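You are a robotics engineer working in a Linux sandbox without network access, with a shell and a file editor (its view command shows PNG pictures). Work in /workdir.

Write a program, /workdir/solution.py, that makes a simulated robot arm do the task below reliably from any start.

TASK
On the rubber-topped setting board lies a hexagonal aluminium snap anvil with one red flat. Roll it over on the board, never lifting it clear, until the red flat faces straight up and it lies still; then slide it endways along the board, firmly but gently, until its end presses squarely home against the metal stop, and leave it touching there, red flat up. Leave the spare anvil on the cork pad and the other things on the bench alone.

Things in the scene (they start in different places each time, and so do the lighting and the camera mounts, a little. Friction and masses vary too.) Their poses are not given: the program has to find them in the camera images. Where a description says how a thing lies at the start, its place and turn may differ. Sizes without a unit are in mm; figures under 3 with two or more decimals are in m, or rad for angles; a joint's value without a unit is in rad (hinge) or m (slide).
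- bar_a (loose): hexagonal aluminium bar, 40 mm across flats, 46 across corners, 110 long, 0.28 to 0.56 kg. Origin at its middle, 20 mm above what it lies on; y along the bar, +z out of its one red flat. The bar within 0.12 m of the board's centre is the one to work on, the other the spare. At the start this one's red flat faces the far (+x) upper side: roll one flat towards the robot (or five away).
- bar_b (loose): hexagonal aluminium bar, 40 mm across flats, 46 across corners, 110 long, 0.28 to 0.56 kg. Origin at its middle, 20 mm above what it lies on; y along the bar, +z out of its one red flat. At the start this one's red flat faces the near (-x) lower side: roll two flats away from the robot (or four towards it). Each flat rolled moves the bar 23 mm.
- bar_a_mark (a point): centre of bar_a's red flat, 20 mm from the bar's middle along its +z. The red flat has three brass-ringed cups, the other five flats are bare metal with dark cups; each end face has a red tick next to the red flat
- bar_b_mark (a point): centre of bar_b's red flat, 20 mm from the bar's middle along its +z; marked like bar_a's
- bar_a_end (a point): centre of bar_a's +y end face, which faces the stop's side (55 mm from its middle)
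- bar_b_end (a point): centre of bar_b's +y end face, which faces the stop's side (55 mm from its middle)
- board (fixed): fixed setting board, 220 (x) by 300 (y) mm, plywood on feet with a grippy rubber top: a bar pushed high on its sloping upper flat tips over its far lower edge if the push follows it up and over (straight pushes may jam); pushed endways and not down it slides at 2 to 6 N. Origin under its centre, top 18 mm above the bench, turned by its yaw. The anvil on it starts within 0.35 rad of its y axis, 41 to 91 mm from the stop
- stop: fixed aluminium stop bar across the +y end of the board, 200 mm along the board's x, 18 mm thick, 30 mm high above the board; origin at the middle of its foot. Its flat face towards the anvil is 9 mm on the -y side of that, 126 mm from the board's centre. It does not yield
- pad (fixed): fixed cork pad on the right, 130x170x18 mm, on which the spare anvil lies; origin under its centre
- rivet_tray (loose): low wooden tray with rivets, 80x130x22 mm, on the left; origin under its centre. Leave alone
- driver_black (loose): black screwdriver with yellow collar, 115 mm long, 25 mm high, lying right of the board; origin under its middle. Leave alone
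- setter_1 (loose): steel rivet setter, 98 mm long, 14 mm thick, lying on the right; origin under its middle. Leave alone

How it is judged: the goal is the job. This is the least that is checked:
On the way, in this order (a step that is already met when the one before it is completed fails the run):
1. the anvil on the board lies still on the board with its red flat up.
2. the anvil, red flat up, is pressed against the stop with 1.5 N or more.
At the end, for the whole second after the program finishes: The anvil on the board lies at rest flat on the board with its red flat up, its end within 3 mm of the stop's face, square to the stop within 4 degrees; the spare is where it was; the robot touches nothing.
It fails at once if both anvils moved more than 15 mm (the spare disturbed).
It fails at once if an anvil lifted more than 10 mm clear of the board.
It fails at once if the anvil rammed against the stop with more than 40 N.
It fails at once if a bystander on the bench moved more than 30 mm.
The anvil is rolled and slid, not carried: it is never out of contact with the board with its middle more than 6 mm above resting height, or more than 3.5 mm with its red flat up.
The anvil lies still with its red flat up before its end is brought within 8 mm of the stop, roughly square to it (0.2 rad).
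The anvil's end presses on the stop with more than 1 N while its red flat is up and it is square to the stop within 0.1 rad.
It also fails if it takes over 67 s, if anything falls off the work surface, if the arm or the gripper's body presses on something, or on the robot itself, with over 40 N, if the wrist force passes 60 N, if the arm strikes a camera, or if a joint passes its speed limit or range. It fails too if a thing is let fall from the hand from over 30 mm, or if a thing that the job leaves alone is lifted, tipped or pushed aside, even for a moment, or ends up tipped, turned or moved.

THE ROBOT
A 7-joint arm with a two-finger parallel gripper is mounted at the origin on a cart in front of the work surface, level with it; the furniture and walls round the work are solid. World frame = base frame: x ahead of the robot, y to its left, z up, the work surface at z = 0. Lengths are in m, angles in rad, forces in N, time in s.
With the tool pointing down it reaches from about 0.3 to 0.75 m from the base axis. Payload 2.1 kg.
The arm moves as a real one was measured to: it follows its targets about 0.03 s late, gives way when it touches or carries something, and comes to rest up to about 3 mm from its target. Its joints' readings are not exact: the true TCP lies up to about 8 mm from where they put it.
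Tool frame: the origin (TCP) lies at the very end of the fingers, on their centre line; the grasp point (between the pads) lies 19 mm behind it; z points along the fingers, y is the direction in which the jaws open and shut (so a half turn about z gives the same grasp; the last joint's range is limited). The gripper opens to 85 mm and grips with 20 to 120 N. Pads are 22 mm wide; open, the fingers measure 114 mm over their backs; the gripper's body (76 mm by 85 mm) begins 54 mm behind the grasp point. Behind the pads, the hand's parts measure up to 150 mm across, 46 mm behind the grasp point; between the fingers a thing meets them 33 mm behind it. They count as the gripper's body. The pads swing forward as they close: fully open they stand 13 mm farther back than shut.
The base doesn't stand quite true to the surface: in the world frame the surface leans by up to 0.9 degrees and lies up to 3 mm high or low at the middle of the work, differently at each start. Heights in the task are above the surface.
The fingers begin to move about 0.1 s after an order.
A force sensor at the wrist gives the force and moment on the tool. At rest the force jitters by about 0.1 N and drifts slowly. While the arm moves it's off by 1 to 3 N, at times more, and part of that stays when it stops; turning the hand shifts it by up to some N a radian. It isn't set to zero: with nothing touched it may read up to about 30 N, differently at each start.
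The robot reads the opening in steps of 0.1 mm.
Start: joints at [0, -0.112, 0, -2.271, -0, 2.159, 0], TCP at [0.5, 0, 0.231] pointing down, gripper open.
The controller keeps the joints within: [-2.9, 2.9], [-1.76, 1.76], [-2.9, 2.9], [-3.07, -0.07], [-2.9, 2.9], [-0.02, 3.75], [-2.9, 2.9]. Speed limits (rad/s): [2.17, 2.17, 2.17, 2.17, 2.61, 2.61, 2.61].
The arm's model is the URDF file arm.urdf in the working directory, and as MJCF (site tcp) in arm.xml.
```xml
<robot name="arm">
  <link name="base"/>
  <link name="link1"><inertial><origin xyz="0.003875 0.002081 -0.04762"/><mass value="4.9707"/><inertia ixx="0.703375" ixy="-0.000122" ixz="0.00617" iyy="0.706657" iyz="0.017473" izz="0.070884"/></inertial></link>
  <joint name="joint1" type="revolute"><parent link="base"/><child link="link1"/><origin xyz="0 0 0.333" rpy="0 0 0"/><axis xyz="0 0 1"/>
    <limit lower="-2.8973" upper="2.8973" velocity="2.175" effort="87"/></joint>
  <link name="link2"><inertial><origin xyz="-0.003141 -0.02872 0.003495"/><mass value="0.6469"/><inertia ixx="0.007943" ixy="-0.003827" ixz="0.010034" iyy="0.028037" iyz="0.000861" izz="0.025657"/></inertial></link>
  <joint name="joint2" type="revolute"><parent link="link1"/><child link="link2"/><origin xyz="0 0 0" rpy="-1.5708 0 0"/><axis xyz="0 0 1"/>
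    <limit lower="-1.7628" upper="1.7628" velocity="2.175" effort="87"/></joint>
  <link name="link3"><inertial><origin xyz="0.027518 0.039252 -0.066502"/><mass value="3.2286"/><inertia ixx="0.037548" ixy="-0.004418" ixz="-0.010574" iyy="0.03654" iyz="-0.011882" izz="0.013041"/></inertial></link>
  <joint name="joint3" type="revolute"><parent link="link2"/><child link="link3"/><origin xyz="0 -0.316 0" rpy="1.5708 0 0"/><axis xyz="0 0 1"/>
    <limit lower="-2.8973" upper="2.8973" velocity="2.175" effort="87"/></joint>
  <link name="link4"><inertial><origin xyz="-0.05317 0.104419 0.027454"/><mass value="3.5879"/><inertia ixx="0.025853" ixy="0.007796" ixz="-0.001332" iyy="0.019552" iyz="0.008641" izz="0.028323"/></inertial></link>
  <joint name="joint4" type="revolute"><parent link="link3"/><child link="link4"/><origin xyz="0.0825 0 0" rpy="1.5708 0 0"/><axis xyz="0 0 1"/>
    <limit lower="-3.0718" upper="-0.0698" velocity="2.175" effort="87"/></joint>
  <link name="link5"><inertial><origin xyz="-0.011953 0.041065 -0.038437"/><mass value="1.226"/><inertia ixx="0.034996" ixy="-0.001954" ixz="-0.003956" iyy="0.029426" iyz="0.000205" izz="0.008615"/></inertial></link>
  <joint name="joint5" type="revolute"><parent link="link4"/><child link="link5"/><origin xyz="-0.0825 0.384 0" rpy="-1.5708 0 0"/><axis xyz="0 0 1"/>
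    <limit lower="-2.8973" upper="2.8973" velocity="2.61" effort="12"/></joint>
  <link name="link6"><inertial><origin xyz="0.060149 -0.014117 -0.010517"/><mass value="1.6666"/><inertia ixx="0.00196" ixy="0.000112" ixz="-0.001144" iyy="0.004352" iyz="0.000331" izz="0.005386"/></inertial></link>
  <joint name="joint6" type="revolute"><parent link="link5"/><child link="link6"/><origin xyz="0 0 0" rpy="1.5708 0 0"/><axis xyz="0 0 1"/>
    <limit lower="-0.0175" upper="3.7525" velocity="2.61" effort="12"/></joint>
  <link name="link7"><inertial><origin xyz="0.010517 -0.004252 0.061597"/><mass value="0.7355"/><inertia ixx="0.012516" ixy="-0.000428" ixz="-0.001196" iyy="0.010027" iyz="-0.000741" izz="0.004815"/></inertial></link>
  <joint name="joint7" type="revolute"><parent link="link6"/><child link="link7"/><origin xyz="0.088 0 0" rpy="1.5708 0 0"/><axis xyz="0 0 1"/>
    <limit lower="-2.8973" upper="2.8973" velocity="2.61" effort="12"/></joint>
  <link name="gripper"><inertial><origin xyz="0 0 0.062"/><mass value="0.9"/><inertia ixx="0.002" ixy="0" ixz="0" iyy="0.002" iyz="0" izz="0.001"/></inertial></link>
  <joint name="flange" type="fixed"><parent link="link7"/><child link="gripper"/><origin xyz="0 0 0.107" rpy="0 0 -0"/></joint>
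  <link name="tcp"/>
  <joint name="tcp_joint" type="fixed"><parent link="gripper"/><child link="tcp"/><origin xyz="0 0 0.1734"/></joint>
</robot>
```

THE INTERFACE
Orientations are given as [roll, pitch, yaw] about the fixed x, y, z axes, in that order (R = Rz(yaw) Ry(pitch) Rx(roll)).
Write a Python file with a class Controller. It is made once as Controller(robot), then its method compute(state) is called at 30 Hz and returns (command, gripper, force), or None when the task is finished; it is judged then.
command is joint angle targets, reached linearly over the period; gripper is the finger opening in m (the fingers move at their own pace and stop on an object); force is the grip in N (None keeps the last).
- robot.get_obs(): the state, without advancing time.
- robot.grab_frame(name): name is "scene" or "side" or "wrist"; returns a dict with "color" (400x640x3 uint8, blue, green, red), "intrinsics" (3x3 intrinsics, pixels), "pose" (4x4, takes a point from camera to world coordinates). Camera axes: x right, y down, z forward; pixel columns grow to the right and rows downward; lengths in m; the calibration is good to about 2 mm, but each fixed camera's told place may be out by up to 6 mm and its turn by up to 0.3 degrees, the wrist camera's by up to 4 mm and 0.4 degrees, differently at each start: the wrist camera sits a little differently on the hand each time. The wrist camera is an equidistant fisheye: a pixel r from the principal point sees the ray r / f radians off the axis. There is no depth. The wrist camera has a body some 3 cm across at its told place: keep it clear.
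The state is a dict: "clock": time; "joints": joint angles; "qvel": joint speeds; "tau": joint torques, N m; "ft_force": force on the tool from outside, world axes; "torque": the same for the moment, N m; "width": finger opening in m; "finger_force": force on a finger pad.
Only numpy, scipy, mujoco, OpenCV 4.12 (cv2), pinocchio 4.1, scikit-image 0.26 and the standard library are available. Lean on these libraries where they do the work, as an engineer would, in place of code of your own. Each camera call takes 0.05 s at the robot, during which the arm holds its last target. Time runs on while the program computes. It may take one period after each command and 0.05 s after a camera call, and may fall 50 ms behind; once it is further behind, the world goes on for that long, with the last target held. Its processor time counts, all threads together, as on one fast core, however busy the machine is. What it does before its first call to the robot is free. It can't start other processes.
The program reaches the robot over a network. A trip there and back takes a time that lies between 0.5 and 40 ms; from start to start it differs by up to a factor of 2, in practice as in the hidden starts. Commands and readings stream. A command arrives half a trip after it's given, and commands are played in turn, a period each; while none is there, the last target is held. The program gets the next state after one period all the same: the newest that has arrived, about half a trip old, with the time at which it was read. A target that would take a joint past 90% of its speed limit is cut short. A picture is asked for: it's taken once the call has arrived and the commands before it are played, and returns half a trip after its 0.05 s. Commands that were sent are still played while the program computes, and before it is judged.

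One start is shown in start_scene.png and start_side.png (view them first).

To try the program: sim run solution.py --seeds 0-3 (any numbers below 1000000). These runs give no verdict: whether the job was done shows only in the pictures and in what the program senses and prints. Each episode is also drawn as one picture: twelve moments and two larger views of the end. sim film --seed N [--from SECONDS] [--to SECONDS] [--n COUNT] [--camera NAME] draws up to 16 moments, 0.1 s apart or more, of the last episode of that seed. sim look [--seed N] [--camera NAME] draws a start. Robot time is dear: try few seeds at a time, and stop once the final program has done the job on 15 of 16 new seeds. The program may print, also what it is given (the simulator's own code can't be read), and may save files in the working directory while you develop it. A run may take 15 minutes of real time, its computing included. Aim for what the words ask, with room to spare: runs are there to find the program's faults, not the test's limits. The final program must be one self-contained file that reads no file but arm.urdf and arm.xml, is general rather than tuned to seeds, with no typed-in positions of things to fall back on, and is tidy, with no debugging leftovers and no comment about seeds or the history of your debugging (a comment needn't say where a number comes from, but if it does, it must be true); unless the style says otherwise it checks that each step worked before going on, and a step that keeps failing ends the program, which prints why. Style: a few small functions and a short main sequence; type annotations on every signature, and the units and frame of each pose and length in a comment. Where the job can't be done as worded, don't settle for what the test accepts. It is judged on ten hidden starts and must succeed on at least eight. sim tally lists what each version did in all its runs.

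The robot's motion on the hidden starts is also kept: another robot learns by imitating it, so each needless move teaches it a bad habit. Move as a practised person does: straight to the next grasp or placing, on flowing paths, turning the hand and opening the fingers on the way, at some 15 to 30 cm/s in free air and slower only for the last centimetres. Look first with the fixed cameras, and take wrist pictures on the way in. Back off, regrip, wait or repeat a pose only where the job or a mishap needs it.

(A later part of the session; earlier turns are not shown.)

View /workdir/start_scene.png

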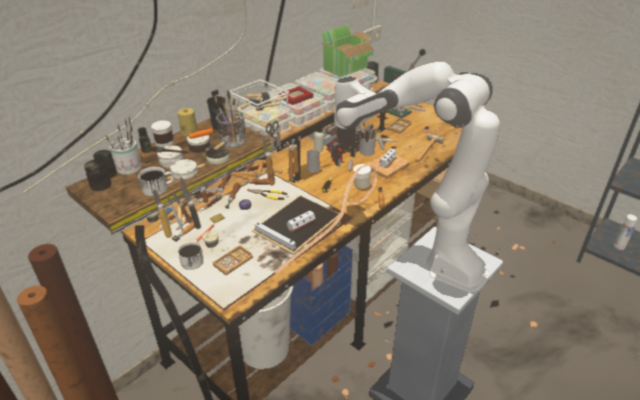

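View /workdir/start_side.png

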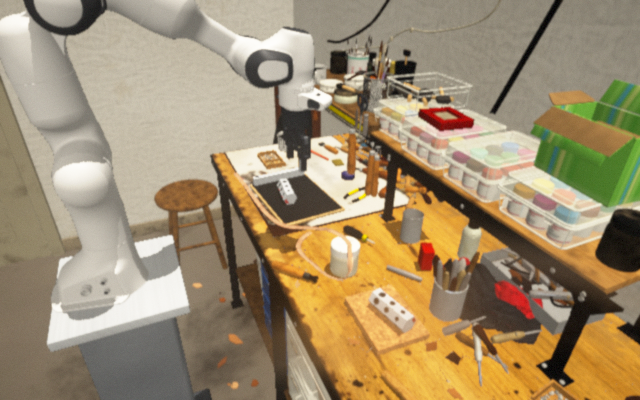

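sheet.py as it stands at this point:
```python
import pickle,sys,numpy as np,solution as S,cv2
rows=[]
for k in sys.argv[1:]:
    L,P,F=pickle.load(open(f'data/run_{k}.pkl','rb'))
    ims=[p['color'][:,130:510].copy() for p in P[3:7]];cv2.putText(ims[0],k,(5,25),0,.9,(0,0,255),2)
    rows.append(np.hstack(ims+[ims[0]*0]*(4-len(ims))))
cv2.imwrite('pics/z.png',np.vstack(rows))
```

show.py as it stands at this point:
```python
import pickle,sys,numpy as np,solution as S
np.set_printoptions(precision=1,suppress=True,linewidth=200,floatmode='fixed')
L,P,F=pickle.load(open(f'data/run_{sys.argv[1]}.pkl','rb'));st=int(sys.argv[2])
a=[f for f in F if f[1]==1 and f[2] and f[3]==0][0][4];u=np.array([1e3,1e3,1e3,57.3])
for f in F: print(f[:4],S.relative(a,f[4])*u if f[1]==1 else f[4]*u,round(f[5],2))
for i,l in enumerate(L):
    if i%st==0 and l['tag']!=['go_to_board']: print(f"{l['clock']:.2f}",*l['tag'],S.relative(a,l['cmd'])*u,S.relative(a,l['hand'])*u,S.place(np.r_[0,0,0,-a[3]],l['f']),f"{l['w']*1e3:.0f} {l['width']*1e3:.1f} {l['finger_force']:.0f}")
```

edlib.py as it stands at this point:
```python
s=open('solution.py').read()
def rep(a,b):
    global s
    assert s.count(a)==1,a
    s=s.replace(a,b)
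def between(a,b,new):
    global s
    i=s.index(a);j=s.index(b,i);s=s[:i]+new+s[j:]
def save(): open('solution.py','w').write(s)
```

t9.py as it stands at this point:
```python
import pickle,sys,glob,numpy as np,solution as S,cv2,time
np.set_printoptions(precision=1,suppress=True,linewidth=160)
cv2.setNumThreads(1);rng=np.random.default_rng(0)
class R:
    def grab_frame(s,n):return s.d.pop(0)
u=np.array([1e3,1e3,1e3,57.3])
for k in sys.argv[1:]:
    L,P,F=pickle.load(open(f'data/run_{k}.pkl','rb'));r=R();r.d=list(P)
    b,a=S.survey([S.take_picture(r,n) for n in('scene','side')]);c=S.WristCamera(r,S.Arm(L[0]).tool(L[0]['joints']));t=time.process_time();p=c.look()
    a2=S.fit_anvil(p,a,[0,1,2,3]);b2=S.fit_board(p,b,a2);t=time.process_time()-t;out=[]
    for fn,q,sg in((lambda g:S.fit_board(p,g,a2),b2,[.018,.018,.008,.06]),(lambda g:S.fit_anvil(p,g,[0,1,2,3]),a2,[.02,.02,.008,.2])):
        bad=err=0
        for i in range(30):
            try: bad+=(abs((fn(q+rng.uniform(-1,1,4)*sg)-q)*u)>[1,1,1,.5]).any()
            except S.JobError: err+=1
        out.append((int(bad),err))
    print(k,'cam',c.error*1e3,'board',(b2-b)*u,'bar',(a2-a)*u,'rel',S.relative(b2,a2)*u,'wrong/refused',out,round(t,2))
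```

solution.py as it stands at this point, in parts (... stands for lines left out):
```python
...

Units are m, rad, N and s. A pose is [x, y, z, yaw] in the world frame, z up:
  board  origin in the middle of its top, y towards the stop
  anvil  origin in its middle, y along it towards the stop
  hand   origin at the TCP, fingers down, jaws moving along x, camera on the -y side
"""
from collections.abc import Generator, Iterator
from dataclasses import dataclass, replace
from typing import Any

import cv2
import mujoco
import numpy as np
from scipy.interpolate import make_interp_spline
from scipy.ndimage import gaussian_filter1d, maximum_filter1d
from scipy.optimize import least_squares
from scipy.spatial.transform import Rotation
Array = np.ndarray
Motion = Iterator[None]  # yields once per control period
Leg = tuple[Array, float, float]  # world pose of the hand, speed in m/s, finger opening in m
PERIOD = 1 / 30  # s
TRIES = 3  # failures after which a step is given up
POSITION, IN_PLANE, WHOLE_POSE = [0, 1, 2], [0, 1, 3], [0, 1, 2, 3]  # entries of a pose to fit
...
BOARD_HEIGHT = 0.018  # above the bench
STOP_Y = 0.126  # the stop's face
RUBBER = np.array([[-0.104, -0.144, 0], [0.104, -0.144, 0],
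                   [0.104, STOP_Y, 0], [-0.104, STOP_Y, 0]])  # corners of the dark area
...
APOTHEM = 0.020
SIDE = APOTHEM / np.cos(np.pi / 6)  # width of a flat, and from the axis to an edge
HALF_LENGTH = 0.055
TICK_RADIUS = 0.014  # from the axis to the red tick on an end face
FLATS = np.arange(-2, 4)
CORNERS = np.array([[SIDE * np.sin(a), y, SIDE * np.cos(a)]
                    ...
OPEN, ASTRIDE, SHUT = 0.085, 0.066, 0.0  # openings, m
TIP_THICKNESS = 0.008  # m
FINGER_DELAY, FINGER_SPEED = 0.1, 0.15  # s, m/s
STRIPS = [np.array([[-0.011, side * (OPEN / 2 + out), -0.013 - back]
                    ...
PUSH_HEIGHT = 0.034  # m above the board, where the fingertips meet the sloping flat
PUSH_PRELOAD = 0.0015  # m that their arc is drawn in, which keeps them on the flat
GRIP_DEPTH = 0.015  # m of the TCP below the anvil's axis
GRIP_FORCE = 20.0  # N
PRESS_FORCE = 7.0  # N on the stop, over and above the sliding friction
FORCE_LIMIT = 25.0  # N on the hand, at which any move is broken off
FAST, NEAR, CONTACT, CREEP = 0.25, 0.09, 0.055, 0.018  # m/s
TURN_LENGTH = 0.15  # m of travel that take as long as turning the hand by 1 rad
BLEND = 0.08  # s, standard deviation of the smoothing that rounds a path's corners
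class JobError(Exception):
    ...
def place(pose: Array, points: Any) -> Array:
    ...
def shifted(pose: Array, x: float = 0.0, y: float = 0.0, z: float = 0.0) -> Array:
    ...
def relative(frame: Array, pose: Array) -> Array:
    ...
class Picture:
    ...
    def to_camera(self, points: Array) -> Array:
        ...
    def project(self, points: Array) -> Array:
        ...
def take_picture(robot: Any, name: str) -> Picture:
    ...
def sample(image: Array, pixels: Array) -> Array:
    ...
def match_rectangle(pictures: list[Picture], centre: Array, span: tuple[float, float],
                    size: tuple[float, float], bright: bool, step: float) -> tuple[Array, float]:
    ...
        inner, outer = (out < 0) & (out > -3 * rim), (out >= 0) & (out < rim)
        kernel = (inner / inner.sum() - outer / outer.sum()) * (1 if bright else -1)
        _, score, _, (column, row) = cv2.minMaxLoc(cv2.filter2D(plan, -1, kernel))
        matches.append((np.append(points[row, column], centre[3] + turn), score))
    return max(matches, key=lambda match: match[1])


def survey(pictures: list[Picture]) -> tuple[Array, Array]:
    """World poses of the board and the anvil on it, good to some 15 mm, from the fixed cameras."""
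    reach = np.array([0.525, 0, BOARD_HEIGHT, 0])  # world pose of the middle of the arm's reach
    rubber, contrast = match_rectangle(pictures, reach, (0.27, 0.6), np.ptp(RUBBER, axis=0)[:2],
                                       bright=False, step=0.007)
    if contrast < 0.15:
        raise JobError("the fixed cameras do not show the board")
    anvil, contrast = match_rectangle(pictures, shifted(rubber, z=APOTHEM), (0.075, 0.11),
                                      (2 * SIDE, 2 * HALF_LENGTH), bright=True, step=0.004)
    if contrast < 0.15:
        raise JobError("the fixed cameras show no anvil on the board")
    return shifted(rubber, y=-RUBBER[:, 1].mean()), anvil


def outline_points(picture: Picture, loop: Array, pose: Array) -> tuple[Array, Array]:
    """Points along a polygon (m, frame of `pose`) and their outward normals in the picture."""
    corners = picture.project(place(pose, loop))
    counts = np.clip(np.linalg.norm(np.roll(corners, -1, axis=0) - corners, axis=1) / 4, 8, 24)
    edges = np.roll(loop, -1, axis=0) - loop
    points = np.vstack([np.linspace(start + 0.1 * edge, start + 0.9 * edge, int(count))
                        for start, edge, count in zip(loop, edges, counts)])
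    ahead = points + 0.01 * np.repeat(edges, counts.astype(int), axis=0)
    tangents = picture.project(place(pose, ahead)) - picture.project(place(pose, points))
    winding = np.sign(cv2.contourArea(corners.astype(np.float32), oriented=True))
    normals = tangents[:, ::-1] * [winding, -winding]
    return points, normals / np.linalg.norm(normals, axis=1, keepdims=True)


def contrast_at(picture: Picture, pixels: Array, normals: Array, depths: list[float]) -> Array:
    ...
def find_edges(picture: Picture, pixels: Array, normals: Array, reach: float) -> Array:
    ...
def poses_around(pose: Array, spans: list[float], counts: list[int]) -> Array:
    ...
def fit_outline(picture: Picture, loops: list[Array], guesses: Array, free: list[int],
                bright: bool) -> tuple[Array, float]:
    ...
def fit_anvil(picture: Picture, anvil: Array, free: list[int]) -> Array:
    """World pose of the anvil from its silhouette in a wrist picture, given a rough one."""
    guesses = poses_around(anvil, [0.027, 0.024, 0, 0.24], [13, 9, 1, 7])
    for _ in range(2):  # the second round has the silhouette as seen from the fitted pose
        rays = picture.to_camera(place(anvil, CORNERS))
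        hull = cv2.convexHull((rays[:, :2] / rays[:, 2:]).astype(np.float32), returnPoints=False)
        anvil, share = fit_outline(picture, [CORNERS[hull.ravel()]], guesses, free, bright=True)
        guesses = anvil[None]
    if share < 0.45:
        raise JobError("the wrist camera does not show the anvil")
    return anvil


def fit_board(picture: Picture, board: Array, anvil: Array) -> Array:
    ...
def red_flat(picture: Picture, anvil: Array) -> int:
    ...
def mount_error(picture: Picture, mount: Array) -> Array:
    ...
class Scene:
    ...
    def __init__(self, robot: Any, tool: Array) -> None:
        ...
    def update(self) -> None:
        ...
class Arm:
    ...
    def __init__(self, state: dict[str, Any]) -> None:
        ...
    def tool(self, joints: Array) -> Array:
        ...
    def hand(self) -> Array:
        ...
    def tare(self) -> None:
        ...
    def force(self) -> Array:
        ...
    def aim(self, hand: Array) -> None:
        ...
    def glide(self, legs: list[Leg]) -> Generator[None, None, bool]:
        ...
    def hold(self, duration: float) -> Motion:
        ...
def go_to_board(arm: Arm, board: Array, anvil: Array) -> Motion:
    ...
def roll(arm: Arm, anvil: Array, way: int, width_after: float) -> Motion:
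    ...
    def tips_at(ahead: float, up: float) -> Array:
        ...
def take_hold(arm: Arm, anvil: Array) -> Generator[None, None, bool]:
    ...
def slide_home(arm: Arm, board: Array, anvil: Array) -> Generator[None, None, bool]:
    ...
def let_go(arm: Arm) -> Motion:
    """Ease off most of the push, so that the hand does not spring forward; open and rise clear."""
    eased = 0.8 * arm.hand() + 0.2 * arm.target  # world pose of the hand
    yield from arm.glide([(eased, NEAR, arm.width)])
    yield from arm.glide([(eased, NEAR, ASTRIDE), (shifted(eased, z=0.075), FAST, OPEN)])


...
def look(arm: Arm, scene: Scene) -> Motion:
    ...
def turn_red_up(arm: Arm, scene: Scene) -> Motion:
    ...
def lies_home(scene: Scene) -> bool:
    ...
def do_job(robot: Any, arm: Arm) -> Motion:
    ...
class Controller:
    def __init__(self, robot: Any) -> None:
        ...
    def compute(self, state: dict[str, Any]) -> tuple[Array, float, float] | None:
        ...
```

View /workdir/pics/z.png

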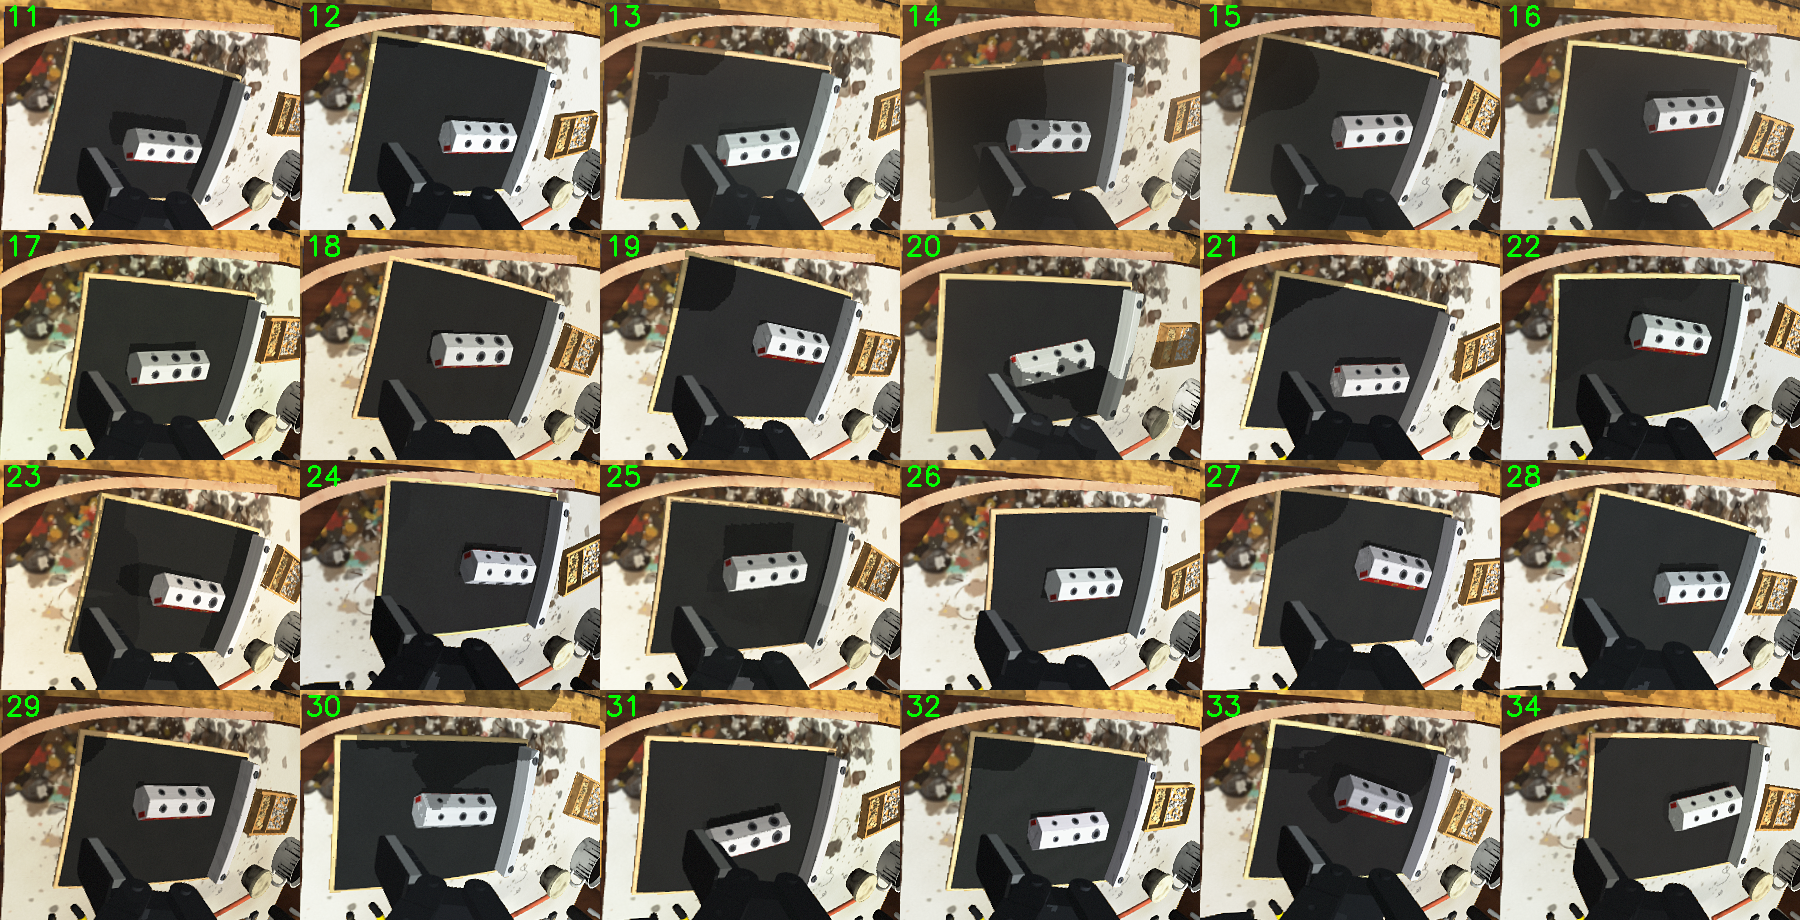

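```bash
cd /workdir; cat solution.py wrap.py > dev.py; sim run dev.py --seeds 9,21,31,34
cat solution.py - wrap.py > fault.py <<'E'

_n=dict(roll=0,board=0,slide=0)
_roll,_fb,_sl=roll,fit_board,slide_home
def roll(arm,anvil,way,w):
    _n['roll']+=1
    yield from _roll(arm,shifted(anvil,z=.009) if _n['roll']==1 else anvil,way,w)
def fit_board(*a):
    _n['board']+=1
    if _n['board']==1: raise JobError('injected')
    return _fb(*a)
def slide_home(arm,board,anvil):
    _n['slide']+=1
    return (yield from _sl(arm,shifted(board,y=-.045) if _n['slide']==1 else board,anvil))
E
sim run fault.py --seeds 33
```

```text
seed 9: ran (13.17 s, 0.34 s of it while the program computed)
  peaks (forces smoothed over 0.04 s; joint_speed as a share of its limit): {'wrist_N': 12.14, 'joint_speed': 0.43}
  printed:
    Pressed home with 7.3 N over 4.0 N of friction.
    Red flat up: True; gap -1.1 mm; 0.2 degrees off square.
    saved 17
    0.86 1.00 1.00 0.59 0.66 0.66 0.99 0.99 0.78 0.78
seed 21: ran (12.79 s, 0.28 s of it while the program computed)
  peaks (forces smoothed over 0.04 s; joint_speed as a share of its limit): {'wrist_N': 12.12, 'joint_speed': 0.37}
  printed:
    Pressed home with 7.1 N over 3.6 N of friction.
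    Red flat up: True; gap -0.5 mm; -0.0 degrees off square.
    saved 14
    0.85 1.00 1.00 0.61 0.70 0.69 1.00 1.00 0.79 0.79
seed 31: ran (11.33 s, 0.26 s of it while the program computed)
  peaks (forces smoothed over 0.04 s; joint_speed as a share of its limit): {'wrist_N': 14.73, 'joint_speed': 0.48}
  printed:
    Pressed home with 7.1 N over 5.9 N of friction.
    Red flat up: True; gap -0.7 mm; 0.6 degrees off square.
    saved 16
    0.84 0.98 0.99 0.56 0.67 0.66 0.75 0.75
seed 34: ran (12.78 s, 0.33 s of it while the program computed)
  peaks (forces smoothed over 0.04 s; joint_speed as a share of its limit): {'wrist_N': 13.19, 'joint_speed': 0.31}
  printed:
    Pressed home with 7.5 N over 4.6 N of friction.
    Red flat up: True; gap -0.0 mm; 0.1 degrees off square.
    saved 15
    0.88 1.00 1.00 0.68 0.68 0.68 1.00 1.00 0.80 0.80
seed 9 drawn, picture: /workdir/pics/film_28_9.png
seed 21 drawn, picture: /workdir/pics/film_28_21.png
seed 31 drawn, picture: /workdir/pics/film_28_31.png
seed 34 drawn, picture: /workdir/pics/film_28_34.png
4 run
seed 33: ran (19.5 s)
  peaks (forces smoothed over 0.04 s; joint_speed as a share of its limit): {'wrist_N': 14.47, 'joint_speed': 0.37}
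  printed:
    Looking again: injected.
    The anvil did not roll as meant.
    Red flat up: True; gap 15.1 mm; -0.1 degrees off square.
    Not home yet (held: True, stop felt: False).
    Pressed home with 7.2 N over 5.9 N of friction.
    Red flat up: True; gap -0.2 mm; 0.0 degrees off square.
    saved 18
    0.86 1.00 1.00 0.84 1.00 1.00 0.64 1.00 1.00 1.00 1.00 0.92 0.92 0.79 0.79
seed 33 drawn, picture: /workdir/pics/film_29_33.png
1 run
```

```bash
cd /workdir; python sheet.py 14 15 16 18; python show.py 16 3; sim film --seed 31 --from 2.5 --to 10 --n 16 --camera wrist
```

View /workdir/pics/z.png

View /workdir/pics/film_28_21.png

```text
(38, 2, True, 244) [ 0.2 -1.2 -0.8  0.0] 0.84
(38, 1, True, 818) [-0.1  0.1 -0.2  0.0] 0.98
(38, 1, True, 0) [0.0 0.0 0.0 0.0] 0.99
(38, 1, False, 1574) [ -6.6   6.3 -21.2 -11.1] 0.56
(124, 1, True, 818) [-24.0  -0.5   0.0  -0.0] 0.67
(124, 1, True, 0) [ -7.6  81.8   0.0 -11.0] 0.66
(282, 1, True, 818) [ -7.6  79.6   0.0 -10.5] 0.75
(282, 1, True, 0) [ -7.6  79.6   0.0 -10.5] 0.75
1.81 roll [-29.7 -33.9  65.3 -18.5] [-29.0 -33.9  64.8 -18.6] [ 0.4 -0.2  1.3] 0 85.0 0
1.91 roll [-28.1 -33.0  64.4 -18.0] [-29.3 -34.0  65.2 -18.5] [ 0.0 -0.1  0.4] 0 82.7 0
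2.01 roll [-22.6 -29.9  61.1 -16.3] [-29.1 -33.3  64.2 -17.6] [-0.9 -0.6  1.1] 0 69.3 0
2.11 roll [-14.2 -25.2  56.2 -13.7] [-23.5 -29.5  61.0 -15.4] [-0.5 -0.8  0.5] 0 54.9 0
2.21 roll [ -5.2 -20.1  50.9 -10.9] [-13.5 -23.7  54.6 -12.6] [0.4 0.2 0.0] 0 39.6 0
2.31 roll [  3.7 -15.0  45.6  -8.2] [ -4.0 -18.5  47.6  -9.9] [-0.6 -0.6 -0.2] 0 23.7 0
2.41 roll [12.7 -9.9 40.3 -5.4] [  4.9 -13.7  42.8  -7.1] [-0.9  0.1  0.6] 0 8.1 0
2.51 roll [21.3 -4.9 34.9 -2.7] [13.6 -8.7 38.4 -4.3] [-0.2  0.1  0.1] 0 0.0 0
2.61 roll [27.6 -1.4 29.6 -0.8] [22.0 -3.7 32.9 -1.8] [-0.6  0.1  0.4] 0 0.0 0
2.71 roll [29.8 -0.1 24.1 -0.1] [28.0 -0.6 26.7 -0.4] [0.9 0.4 0.6] 0 0.0 0
2.81 roll [29.7  0.0 18.9  0.0] [28.8 -0.3 21.2 -0.1] [-0.2 -0.8 -0.4] 0 0.0 0
2.91 roll [27.9 -0.0 15.3  0.0] [28.5 -0.1 17.4  0.0] [-0.0 -0.1  0.2] 0 0.0 0
3.01 roll [23.6 -0.0 14.4  0.0] [26.8  0.2 14.2  0.1] [-0.5 -0.3  0.2] 0 0.0 0
3.11 roll [18.6 -0.0 15.6 -0.0] [22.8  0.5 12.3  0.2] [ 0.3 -0.0 -1.2] 0 -0.0 0
3.21 roll [13.6  0.0 17.7  0.0] [19.0  0.2 15.1  0.2] [ 1.4 -0.2  0.1] 0 -0.0 0
3.31 roll [ 8.5 -0.0 19.6  0.0] [13.5 -0.4 18.6  0.2] [ 0.6 -0.4  0.6] 0 -0.0 0
3.41 roll [ 3.2  0.0 20.9  0.0] [ 8.4 -0.4 20.6  0.2] [ 0.6 -0.4  2.2] 0 -0.0 1
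3.51 roll [-2.3 -0.0 21.4  0.0] [ 3.3 -0.5 21.9  0.2] [ 0.5 -0.1  2.4] 0 -0.0 1
3.61 roll [-7.7 -0.0 21.2  0.0] [-2.5 -0.5 22.7  0.2] [-0.4 -0.0  4.4] 0 -0.0 2
3.71 roll [-12.7  -0.0  20.9   0.0] [-8.5 -0.6 22.6  0.2] [-1.0 -0.7  4.8] 0 0.0 2
3.81 roll [-15.6   0.0  22.5   0.0] [-14.1  -0.6  22.0   0.2] [-1.6 -0.6  1.5] 0 0.0 0
3.91 roll [-16.4   0.0  25.4   0.0] [-16.4  -0.7  21.8   0.2] [-0.1 -0.1 -0.4] 66 0.0 0
4.01 roll [-16.4   0.0  27.5   0.0] [-15.6  -0.8  24.7   0.1] [ 0.2 -0.4  0.6] 66 0.0 0
4.11 roll [-16.4  -0.0  29.0   0.0] [-15.5  -0.8  27.6   0.1] [ 0.0 -0.4  0.9] 66 12.1 0
4.21 roll [-16.4   0.0  30.5  -0.0] [-15.8  -0.6  28.7   0.1] [-0.6 -0.4  0.6] 66 27.0 0
4.31 roll [-16.4   0.0  31.9  -0.0] [-15.7  -0.6  29.5   0.1] [-0.3 -0.4  0.2] 66 42.0 0
4.41 roll [-16.4   0.0  33.1  -0.0] [-15.7  -0.7  31.0   0.0] [-0.5 -0.5  0.4] 66 56.8 0
4.51 roll [-16.4   0.0  33.5  -0.0] [-15.8  -0.7  32.5   0.0] [-0.4 -0.4  0.5] 66 65.9 0
4.61 roll [-16.4   0.0  33.6   0.0] [-15.9  -0.6  32.8   0.0] [-0.5 -0.3  0.2] 66 66.0 0
4.77 take_hold [-16.9  -0.0  33.0  -0.0] [-15.9  -0.7  32.8   0.0] [-0.0 -0.1  0.2] 66 66.0 0
4.87 take_hold [-19.6  -0.2  28.7  -0.0] [-16.8  -0.8  32.0   0.0] [0.6 0.3 0.6] 66 66.0 0
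4.97 take_hold [-22.9  -0.4  20.0  -0.0] [-20.9  -0.9  27.8   0.1] [0.9 1.1 1.1] 66 66.0 0
5.07 take_hold [-24.0  -0.5  10.5  -0.0] [-25.2  -0.2  18.6   0.1] [0.2 0.5 0.3] 66 66.0 0
5.17 take_hold [-24.0  -0.5   1.5  -0.0] [-26.2  -0.4   7.4   0.1] [-0.2  0.0 -0.8] 66 66.0 0
5.27 take_hold [-24.0  -0.5  -7.0  -0.0] [-26.0  -1.1  -2.2   0.1] [-0.4 -0.9 -0.2] 66 66.0 0
5.37 take_hold [-24.0  -0.5 -12.9  -0.0] [-26.0  -1.1  -9.8   0.1] [ 0.2 -0.2 -0.1] 66 66.0 0
5.47 take_hold [-24.0  -0.5 -14.8  -0.0] [-25.9  -0.7 -15.1   0.1] [ 0.2  0.3 -0.2] 66 66.0 0
5.57 take_hold [-24.0  -0.5 -15.0  -0.0] [-25.6  -0.6 -16.2   0.1] [-0.3  0.1  0.2] 0 66.0 0
5.67 take_hold [-24.0  -0.5 -15.0  -0.0] [-24.6  -0.5 -15.6   0.1] [0.2 0.2 0.5] 0 66.0 0
5.77 take_hold [-24.0  -0.5 -15.0  -0.0] [-24.5  -0.5 -15.5   0.1] [0.2 0.0 0.4] 0 54.2 0
5.87 slide_home [-24.0  -0.5 -15.0  -0.0] [-23.8  -0.6 -15.1   0.1] [ 0.4  0.0 -3.3] 0 45.0 21
5.97 slide_home [-23.8   0.5 -15.0  -0.2] [-24.0  -0.6 -15.2   0.1] [ 1.2 -0.6  0.2] 0 45.0 21
6.07 slide_home [-23.1   3.8 -15.1  -0.7] [-24.0  -0.4 -15.2  -0.1] [ 0.3 -2.5  0.8] 0 45.0 21
6.17 slide_home [-22.1   8.8 -15.1  -1.4] [-24.0   1.2 -15.1  -0.8] [ 0.1 -4.4 -0.0] 0 45.0 21
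6.27 slide_home [-21.1  14.2 -15.2  -2.2] [-23.4   6.5 -15.1  -1.6] [-0.2 -4.3 -0.1] 0 45.0 21
6.37 slide_home [-20.0  19.6 -15.3  -3.0] [-22.3  13.1 -15.0  -2.4] [-0.3 -3.4  1.2] 0 45.0 21
6.47 slide_home [-19.0  25.0 -15.3  -3.9] [-21.2  18.1 -15.0  -3.2] [-0.6 -3.6  0.9] 0 45.0 21
6.57 slide_home [-17.9  30.4 -15.4  -4.7] [-20.2  22.5 -15.0  -4.0] [-0.8 -4.2  1.4] 0 45.0 21
6.67 slide_home [-16.8  35.8 -15.5  -5.5] [-19.0  27.7 -14.9  -4.8] [-1.4 -4.3  1.5] 0 45.0 21
6.77 slide_home [-15.8  41.2 -15.6  -6.3] [-17.8  33.2 -14.9  -5.6] [-0.7 -4.4  1.6] 0 45.0 21
6.87 slide_home [-14.7  46.6 -15.6  -7.1] [-16.8  38.3 -14.9  -6.4] [-0.7 -5.3  1.9] 0 45.0 22
6.97 slide_home [-13.7  52.0 -15.7  -7.9] [-15.7  43.3 -14.8  -7.2] [-1.2 -5.5  2.3] 0 45.0 22
7.07 slide_home [-12.6  57.4 -15.8  -8.7] [-14.6  48.5 -14.8  -8.0] [-0.8 -5.2  2.6] 0 45.0 22
7.17 slide_home [-11.5  62.8 -15.9  -9.5] [-13.5  53.8 -14.8  -8.9] [-0.6 -5.6  3.2] 0 45.0 22
7.27 slide_home [-10.5  68.1 -15.9 -10.3] [-12.5  59.1 -14.7  -9.7] [-1.0 -5.8  3.9] 0 45.0 22
7.37 slide_home [ -9.7  72.3 -16.0 -10.9] [-11.4  64.1 -14.7 -10.4] [-1.0 -5.3  3.9] 0 45.0 22
7.47 slide_home [ -9.2  75.0 -16.0 -11.1] [-10.6  68.2 -14.7 -10.8] [-0.7 -4.9  4.0] 0 45.0 22
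7.57 slide_home [ -8.8  76.8 -16.0 -11.1] [-10.1  70.4 -14.6 -10.9] [-0.8 -5.3  3.5] 0 45.0 22
7.67 slide_home [ -8.4  78.6 -16.0 -11.1] [ -9.8  71.3 -14.6 -10.9] [-0.8 -6.0  4.2] 0 45.0 22
7.77 slide_home [ -8.1  80.4 -16.0 -11.1] [ -9.4  72.8 -14.6 -10.9] [-0.8 -6.0  3.9] 0 45.0 22
7.87 slide_home [ -7.8  82.1 -16.0 -11.1] [ -8.9  75.0 -14.6 -10.9] [-0.7 -5.9  3.8] 0 45.0 22
7.97 slide_home [ -7.4  83.9 -16.0 -11.1] [ -8.6  76.9 -14.6 -10.9] [-0.3 -5.9  4.2] 0 45.0 22
8.07 slide_home [ -7.1  85.7 -16.0 -11.1] [ -8.2  78.4 -14.6 -10.9] [-1.0 -5.7  4.2] 0 45.0 22
8.17 slide_home [ -6.7  87.4 -16.0 -11.1] [ -8.1  79.2 -14.6 -11.0] [-1.1 -8.2  4.5] 0 45.0 22
8.27 slide_home [ -6.4  89.2 -16.0 -11.1] [ -8.0  79.3 -14.6 -11.0] [-2.0 -9.7  4.8] 0 45.0 22
8.37 slide_home [ -6.0  91.0 -16.0 -11.1] [ -8.0  79.4 -14.5 -11.0] [ -3.0 -11.8   4.8] 0 45.0 22
8.47 slide_home [ -6.0  91.0 -16.0 -11.1] [ -8.0  79.5 -14.5 -11.0] [ -3.1 -12.9   5.0] 0 45.0 22
8.57 slide_home [ -6.0  91.0 -16.0 -11.1] [ -8.0  79.5 -14.5 -11.0] [ -3.1 -12.7   5.2] 0 45.0 22
8.67 let_go [ -6.1  90.6 -16.0 -11.1] [ -8.0  79.5 -14.5 -11.0] [ -3.5 -12.9   5.2] 0 45.0 22
8.77 let_go [ -6.5  88.3 -15.7 -11.1] [ -8.0  79.4 -14.5 -11.0] [ -3.9 -11.6   5.4] 0 45.0 22
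8.87 let_go [ -7.2  84.1 -15.1 -11.0] [ -8.0  79.1 -14.6 -11.0] [-3.3 -7.5  4.6] 0 45.0 22
8.97 let_go [ -7.6  82.0 -14.9 -11.0] [ -8.1  78.9 -14.6 -11.0] [-2.3 -3.3  3.3] 0 45.0 22
9.07 let_go [ -7.6  81.8 -14.8 -11.0] [ -8.1  78.9 -14.6 -11.0] [-1.8 -2.3  3.0] 66 45.0 22
9.17 let_go [ -7.6  81.8 -14.8 -11.0] [ -8.0  78.9 -14.6 -11.0] [-1.2 -2.4  2.8] 66 45.0 22
9.27 let_go [ -7.6  81.8 -14.8 -11.0] [ -7.9  80.4 -14.9 -11.0] [ 0.6  0.7 -0.0] 66 56.8 0
9.37 let_go [ -7.6  81.8 -14.2 -11.0] [ -8.0  81.2 -14.9 -10.9] [ 0.5  0.4 -0.0] 66 65.9 0
9.47 let_go [ -7.6  81.8  -7.4 -11.0] [ -7.9  81.0 -14.5 -10.9] [ 0.3  0.4 -0.9] 66 66.0 0
9.57 let_go [ -7.6  81.8  10.8 -11.0] [ -6.2  81.3  -8.3 -11.0] [ 0.6  0.8 -2.8] 85 66.0 0
9.67 let_go [ -7.6  81.8  34.4 -11.0] [ -5.3  81.5  12.5 -11.0] [ 0.0  1.2 -2.3] 85 72.9 0
9.77 let_go [ -7.6  81.8  52.7 -11.0] [ -5.9  81.2  42.5 -11.0] [0.8 0.1 1.0] 85 84.6 0
9.87 let_go [ -7.6  81.8  59.5 -11.0] [ -7.8  81.0  62.5 -11.0] [ 0.8 -0.1  3.1] 85 85.0 0
9.97 [ -7.6  81.8  60.2 -11.0] [ -8.9  81.0  63.6 -11.0] [ 0.7 -0.2  0.5] 85 85.0 0
picture: /workdir/pics/part_1_31.png
```

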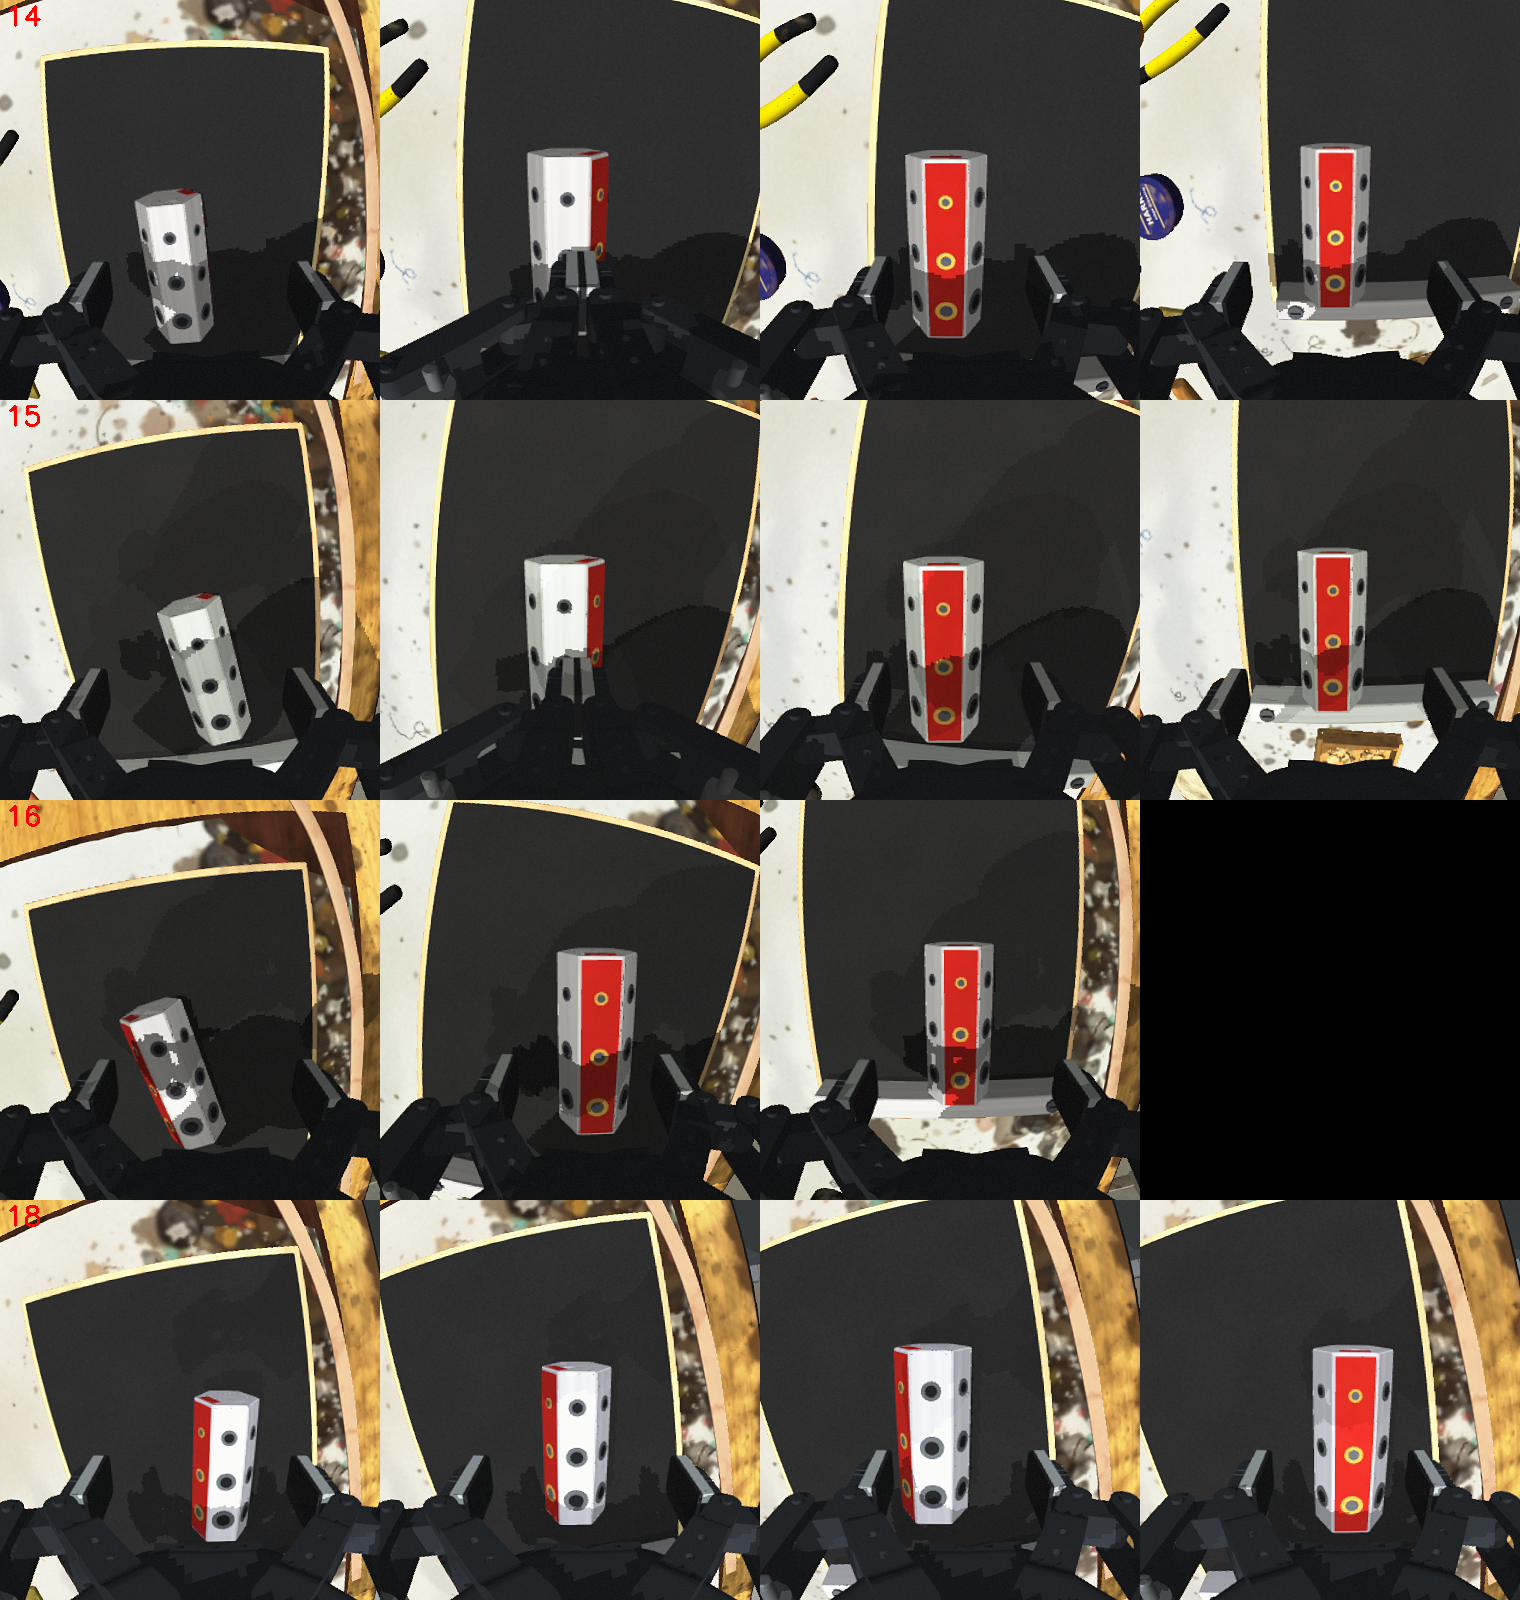

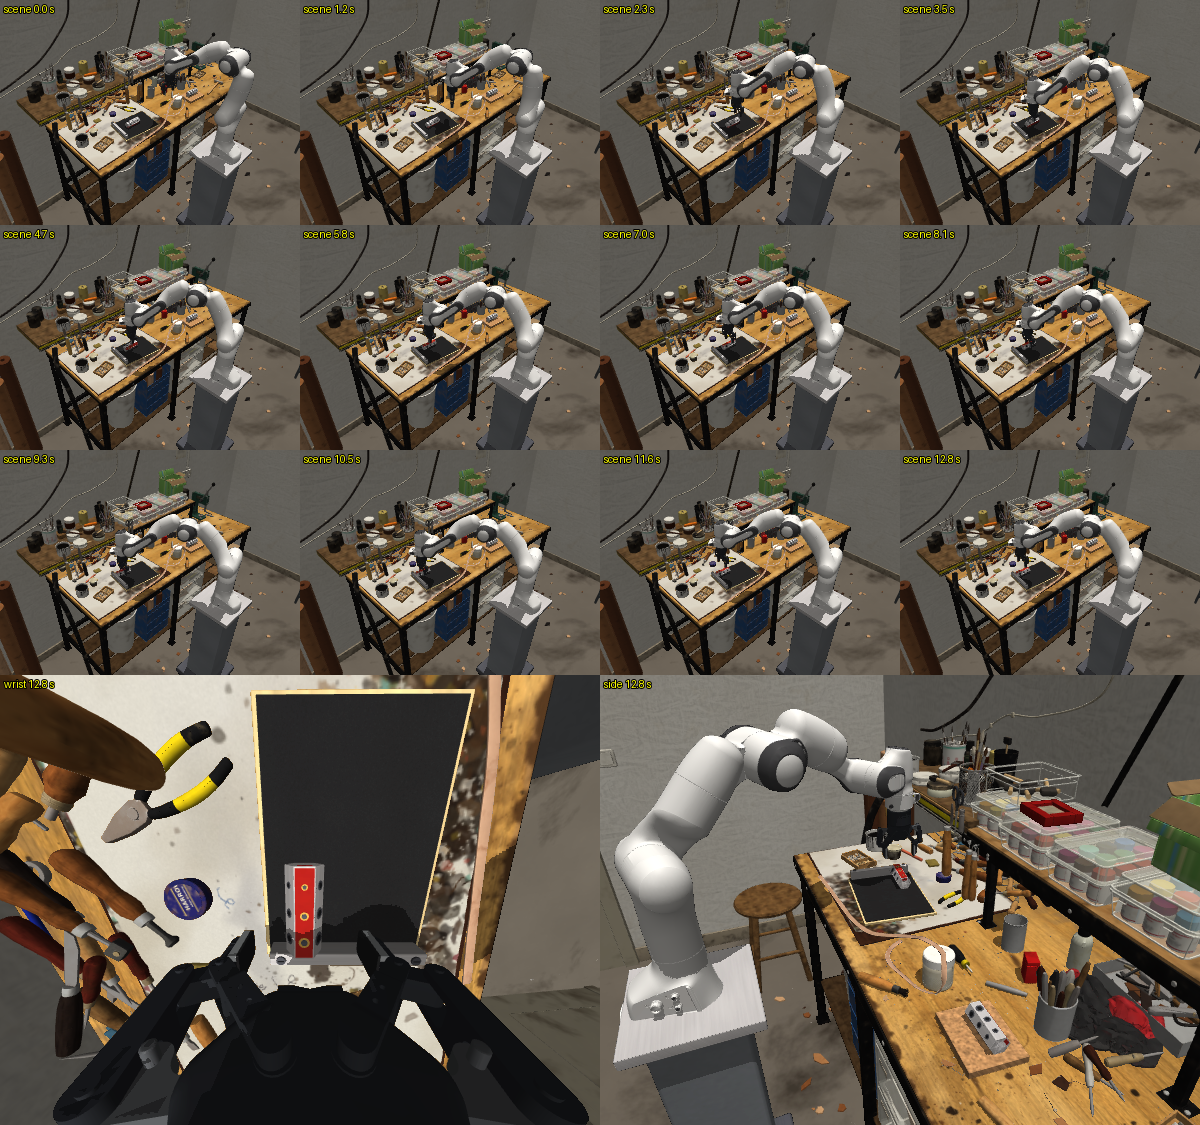

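```bash
cd /workdir; cat > t10.py <<'E'
import pickle,sys,glob,numpy as np,solution as S,cv2,time
np.set_printoptions(precision=1,suppress=True,linewidth=160,floatmode='fixed')
cv2.setNumThreads(1)
class R:
    def grab_frame(s,n):return s.d.pop(0)
u=np.array([1e3,1e3,1e3,57.3])
for k in [0,2,5,6,7,8,9,10,11,12,13,14,15,16,18]:
    L,P,F=pickle.load(open(f'data/run_{k}.pkl','rb'));r=R();r.d=list(P)
    ps=[S.take_picture(r,n) for n in('scene','side')];b,a=S.survey(ps)
    ref=[f for f in F if f[1]==1 and f[2] and f[3]==0][0][4];o=[]
    for p in ps:
        rays=p.to_camera(S.place(a,S.CORNERS));hull=cv2.convexHull((rays[:,:2]/rays[:,2:]).astype(np.float32),returnPoints=False)
        g=S.poses_around(a,[.012,.012,0,.36],[5,5,1,11])
        q,sh=S.fit_outline(p,[S.CORNERS[hull.ravel()]],g,[0,1,3],bright=True);o+=[(q-ref)*u,round(sh,2)]
    q,c=S.match_rectangle(ps[:1],a,(.07,.1),(.055,.115),True,.004)
    print(k,(a-ref)*u,*o,(q-ref)*u)
E
python t10.py
```

```text
0 [-8.3  9.7 -4.5  2.0] [-3.8 -0.3 -4.5  1.2] 0.97 [-9.5  3.9 -4.5  0.1] 1.0 [ -0.4 -11.2  -4.5   4.9]
2 [-3.7 11.1  0.1 -1.1] [ 0.5 -0.2  0.1 -0.6] 1.0 [-8.8 -9.8  0.1  0.7] 1.0 [  2.3 -16.9   0.1   4.6]
5 [  0.3  -9.4  -1.3 -11.2] [-6.9  8.5 -1.3 -0.3] 1.0 [-5.0 -6.6 -1.3 -3.0] 0.8 [-1.7 -9.3 -1.3  0.2]
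6 [ 2.7 -8.0 -4.7 -6.8] [ 7.9 -1.3 -4.7 -0.0] 1.0 [ 1.6 13.6 -4.7 -2.1] 0.97 [ 11.8 -16.9  -4.7   1.8]
7 [-5.0 -4.8 -3.9 -1.3] [ 3.5 -0.7 -3.9 -0.1] 0.98 [-6.5 13.4 -3.9 -1.1] 0.97 [  4.6 -13.3  -3.9   4.5]
8 [-5.3 -0.1 -3.5  1.1] [-12.3  15.5  -3.5  -0.3] 1.0 [-2.5 15.4 -3.5 -0.7] 1.0 [-11.3   0.2  -3.5   6.8]
9 [ -9.5 -15.0  -7.0  -1.6] [-17.5   0.2  -7.0   0.2] 1.0 [-9.9  6.6 -7.0  0.9] 0.95 [-15.3 -10.7  -7.0   1.3]
10 [-10.5   4.7  -6.1   1.3] [-13.0   2.4  -6.1   0.6] 0.91 [-9.6 11.2 -6.1  0.0] 1.0 [-10.4  -7.5  -6.1   4.1]
11 [ -8.2  -3.9   0.4 -10.5] [-10.8   8.3   0.4  -0.5] 1.0 [-13.2   5.6   0.4  -1.9] 0.89 [-6.4 -8.0  0.4  1.0]
12 [-12.8  -4.0  -4.9  -1.5] [-3.2 -0.3 -4.9  0.7] 0.98 [-7.4 18.6 -4.9  1.2] 0.67 [  0.1 -10.7  -4.9   1.4]
13 [-2.1  1.3 -1.2 -0.0] [ 8.8 -8.7 -1.2  0.6] 1.0 [-6.2 -9.8 -1.2 -0.3] 1.0 [ 10.9 -19.4  -1.2   2.8]
14 [-10.5  -8.2  -1.7  -6.1] [ 3.9 -0.8 -1.7 -0.2] 0.98 [-15.1  -8.2  -1.7  -0.9] 0.92 [  6.7 -14.9  -1.7   5.3]
15 [  2.8 -11.4  -0.2 -15.7] [-2.1  4.1 -0.2  0.3] 1.0 [-4.0 -3.0 -0.2 -3.7] 0.75 [ 1.2 -7.2 -0.2  1.5]
16 [ -2.4 -12.6  -4.6 -18.5] [ 0.0 -1.1 -4.6  0.2] 0.89 [-14.5  -2.2  -4.6  -2.3] 0.7 [  6.9 -18.1  -4.6   1.5]
18 [-13.7 -14.7  -0.2   0.8] [-15.1  -6.5  -0.2   3.4] 0.94 [-11.0  -2.5  -0.2   1.4] 0.72 [-11.8 -15.2  -0.2  -4.9]
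```

```bash
cd /workdir; cat > ed.py <<'E'
from edlib import *
i=s.index('def survey(');j=s.index('def outline_points');sv=s[i:j]
between('def survey(','def outline_points','')
sv=sv.replace('good to some 15 mm','good to some 20 mm').replace('''    return shifted(rubber, y=-RUBBER''','''    with suppress(JobError):  # the silhouette tells the yaw better, if it is clear
        anvil = fit_anvil(pictures[0], anvil, IN_PLANE)
    return shifted(rubber, y=-RUBBER''')
rep('def fit_board(',sv+'def fit_board(')
rep('from dataclasses','from contextlib import suppress\nfrom dataclasses')
rep('[0.027, 0.024, 0, 0.24], [13, 9, 1, 7]','[0.027, 0.024, 0, 0.32], [13, 9, 1, 9]')
rep('silhouette in a wrist picture, given','silhouette, given')
rep('"the wrist camera does not show the anvil"','"the anvil\'s outline cannot be made out"')
rep('z=0.075), FAST, OPEN)','z=0.075), FAST, ASTRIDE)')
save()
E
python ed.py; python stress.py solution $(seq 2 15) 17; python t9.py 14 15 16 17 18 11 12 9; python - <<'E'
import ast
t=ast.parse(open('/workdir/solution.py').read())
for n in ast.walk(t):
    if isinstance(n,ast.FunctionDef) and (n.returns is None or any(a.annotation is None and a.arg!='self' for a in n.args.args)):print('unannotated',n.name)
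E
awk 'length>100{print FNR}' solution.py; wc -l solution.py
```

```text
538 solution.py
multiprocessing.pool.RemoteTraceback: 
"""
Traceback (most recent call last):
  File "/workdir/stress.py", line 24, in job
    ref=chain(S,L,P,F,None);msg=[];mx=np.zeros(4)
  File "/workdir/stress.py", line 16, in chain
    b,a=M.survey([M.take_picture(r,n) for n in('scene','side')]);c=M.WristCamera(r,M.Arm(L[0]).tool(L[0]['joints']));p=c.look();out.append(np.r_[c.error,0,0])
                                                                   ^^^^^^^^^^^^^
AttributeError: module 'solution' has no attribute 'WristCamera'
"""

The above exception was the direct cause of the following exception:

Traceback (most recent call last):
  File "/workdir/stress.py", line 36, in <module>
    for r in p.map(job,map(int,sys.argv[2:])):print(*r)
             ~~~~~^^^^^^^^^^^^^^^^^^^^^^^^^^^
AttributeError: module 'solution' has no attribute 'WristCamera'
Traceback (most recent call last):
  File "/workdir/t9.py", line 9, in <module>
    b,a=S.survey([S.take_picture(r,n) for n in('scene','side')]);c=S.WristCamera(r,S.Arm(L[0]).tool(L[0]['joints']));t=time.process_time();p=c.look()
                                                                   ^^^^^^^^^^^^^
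AttributeError: module 'solution' has no attribute 'WristCamera'
```

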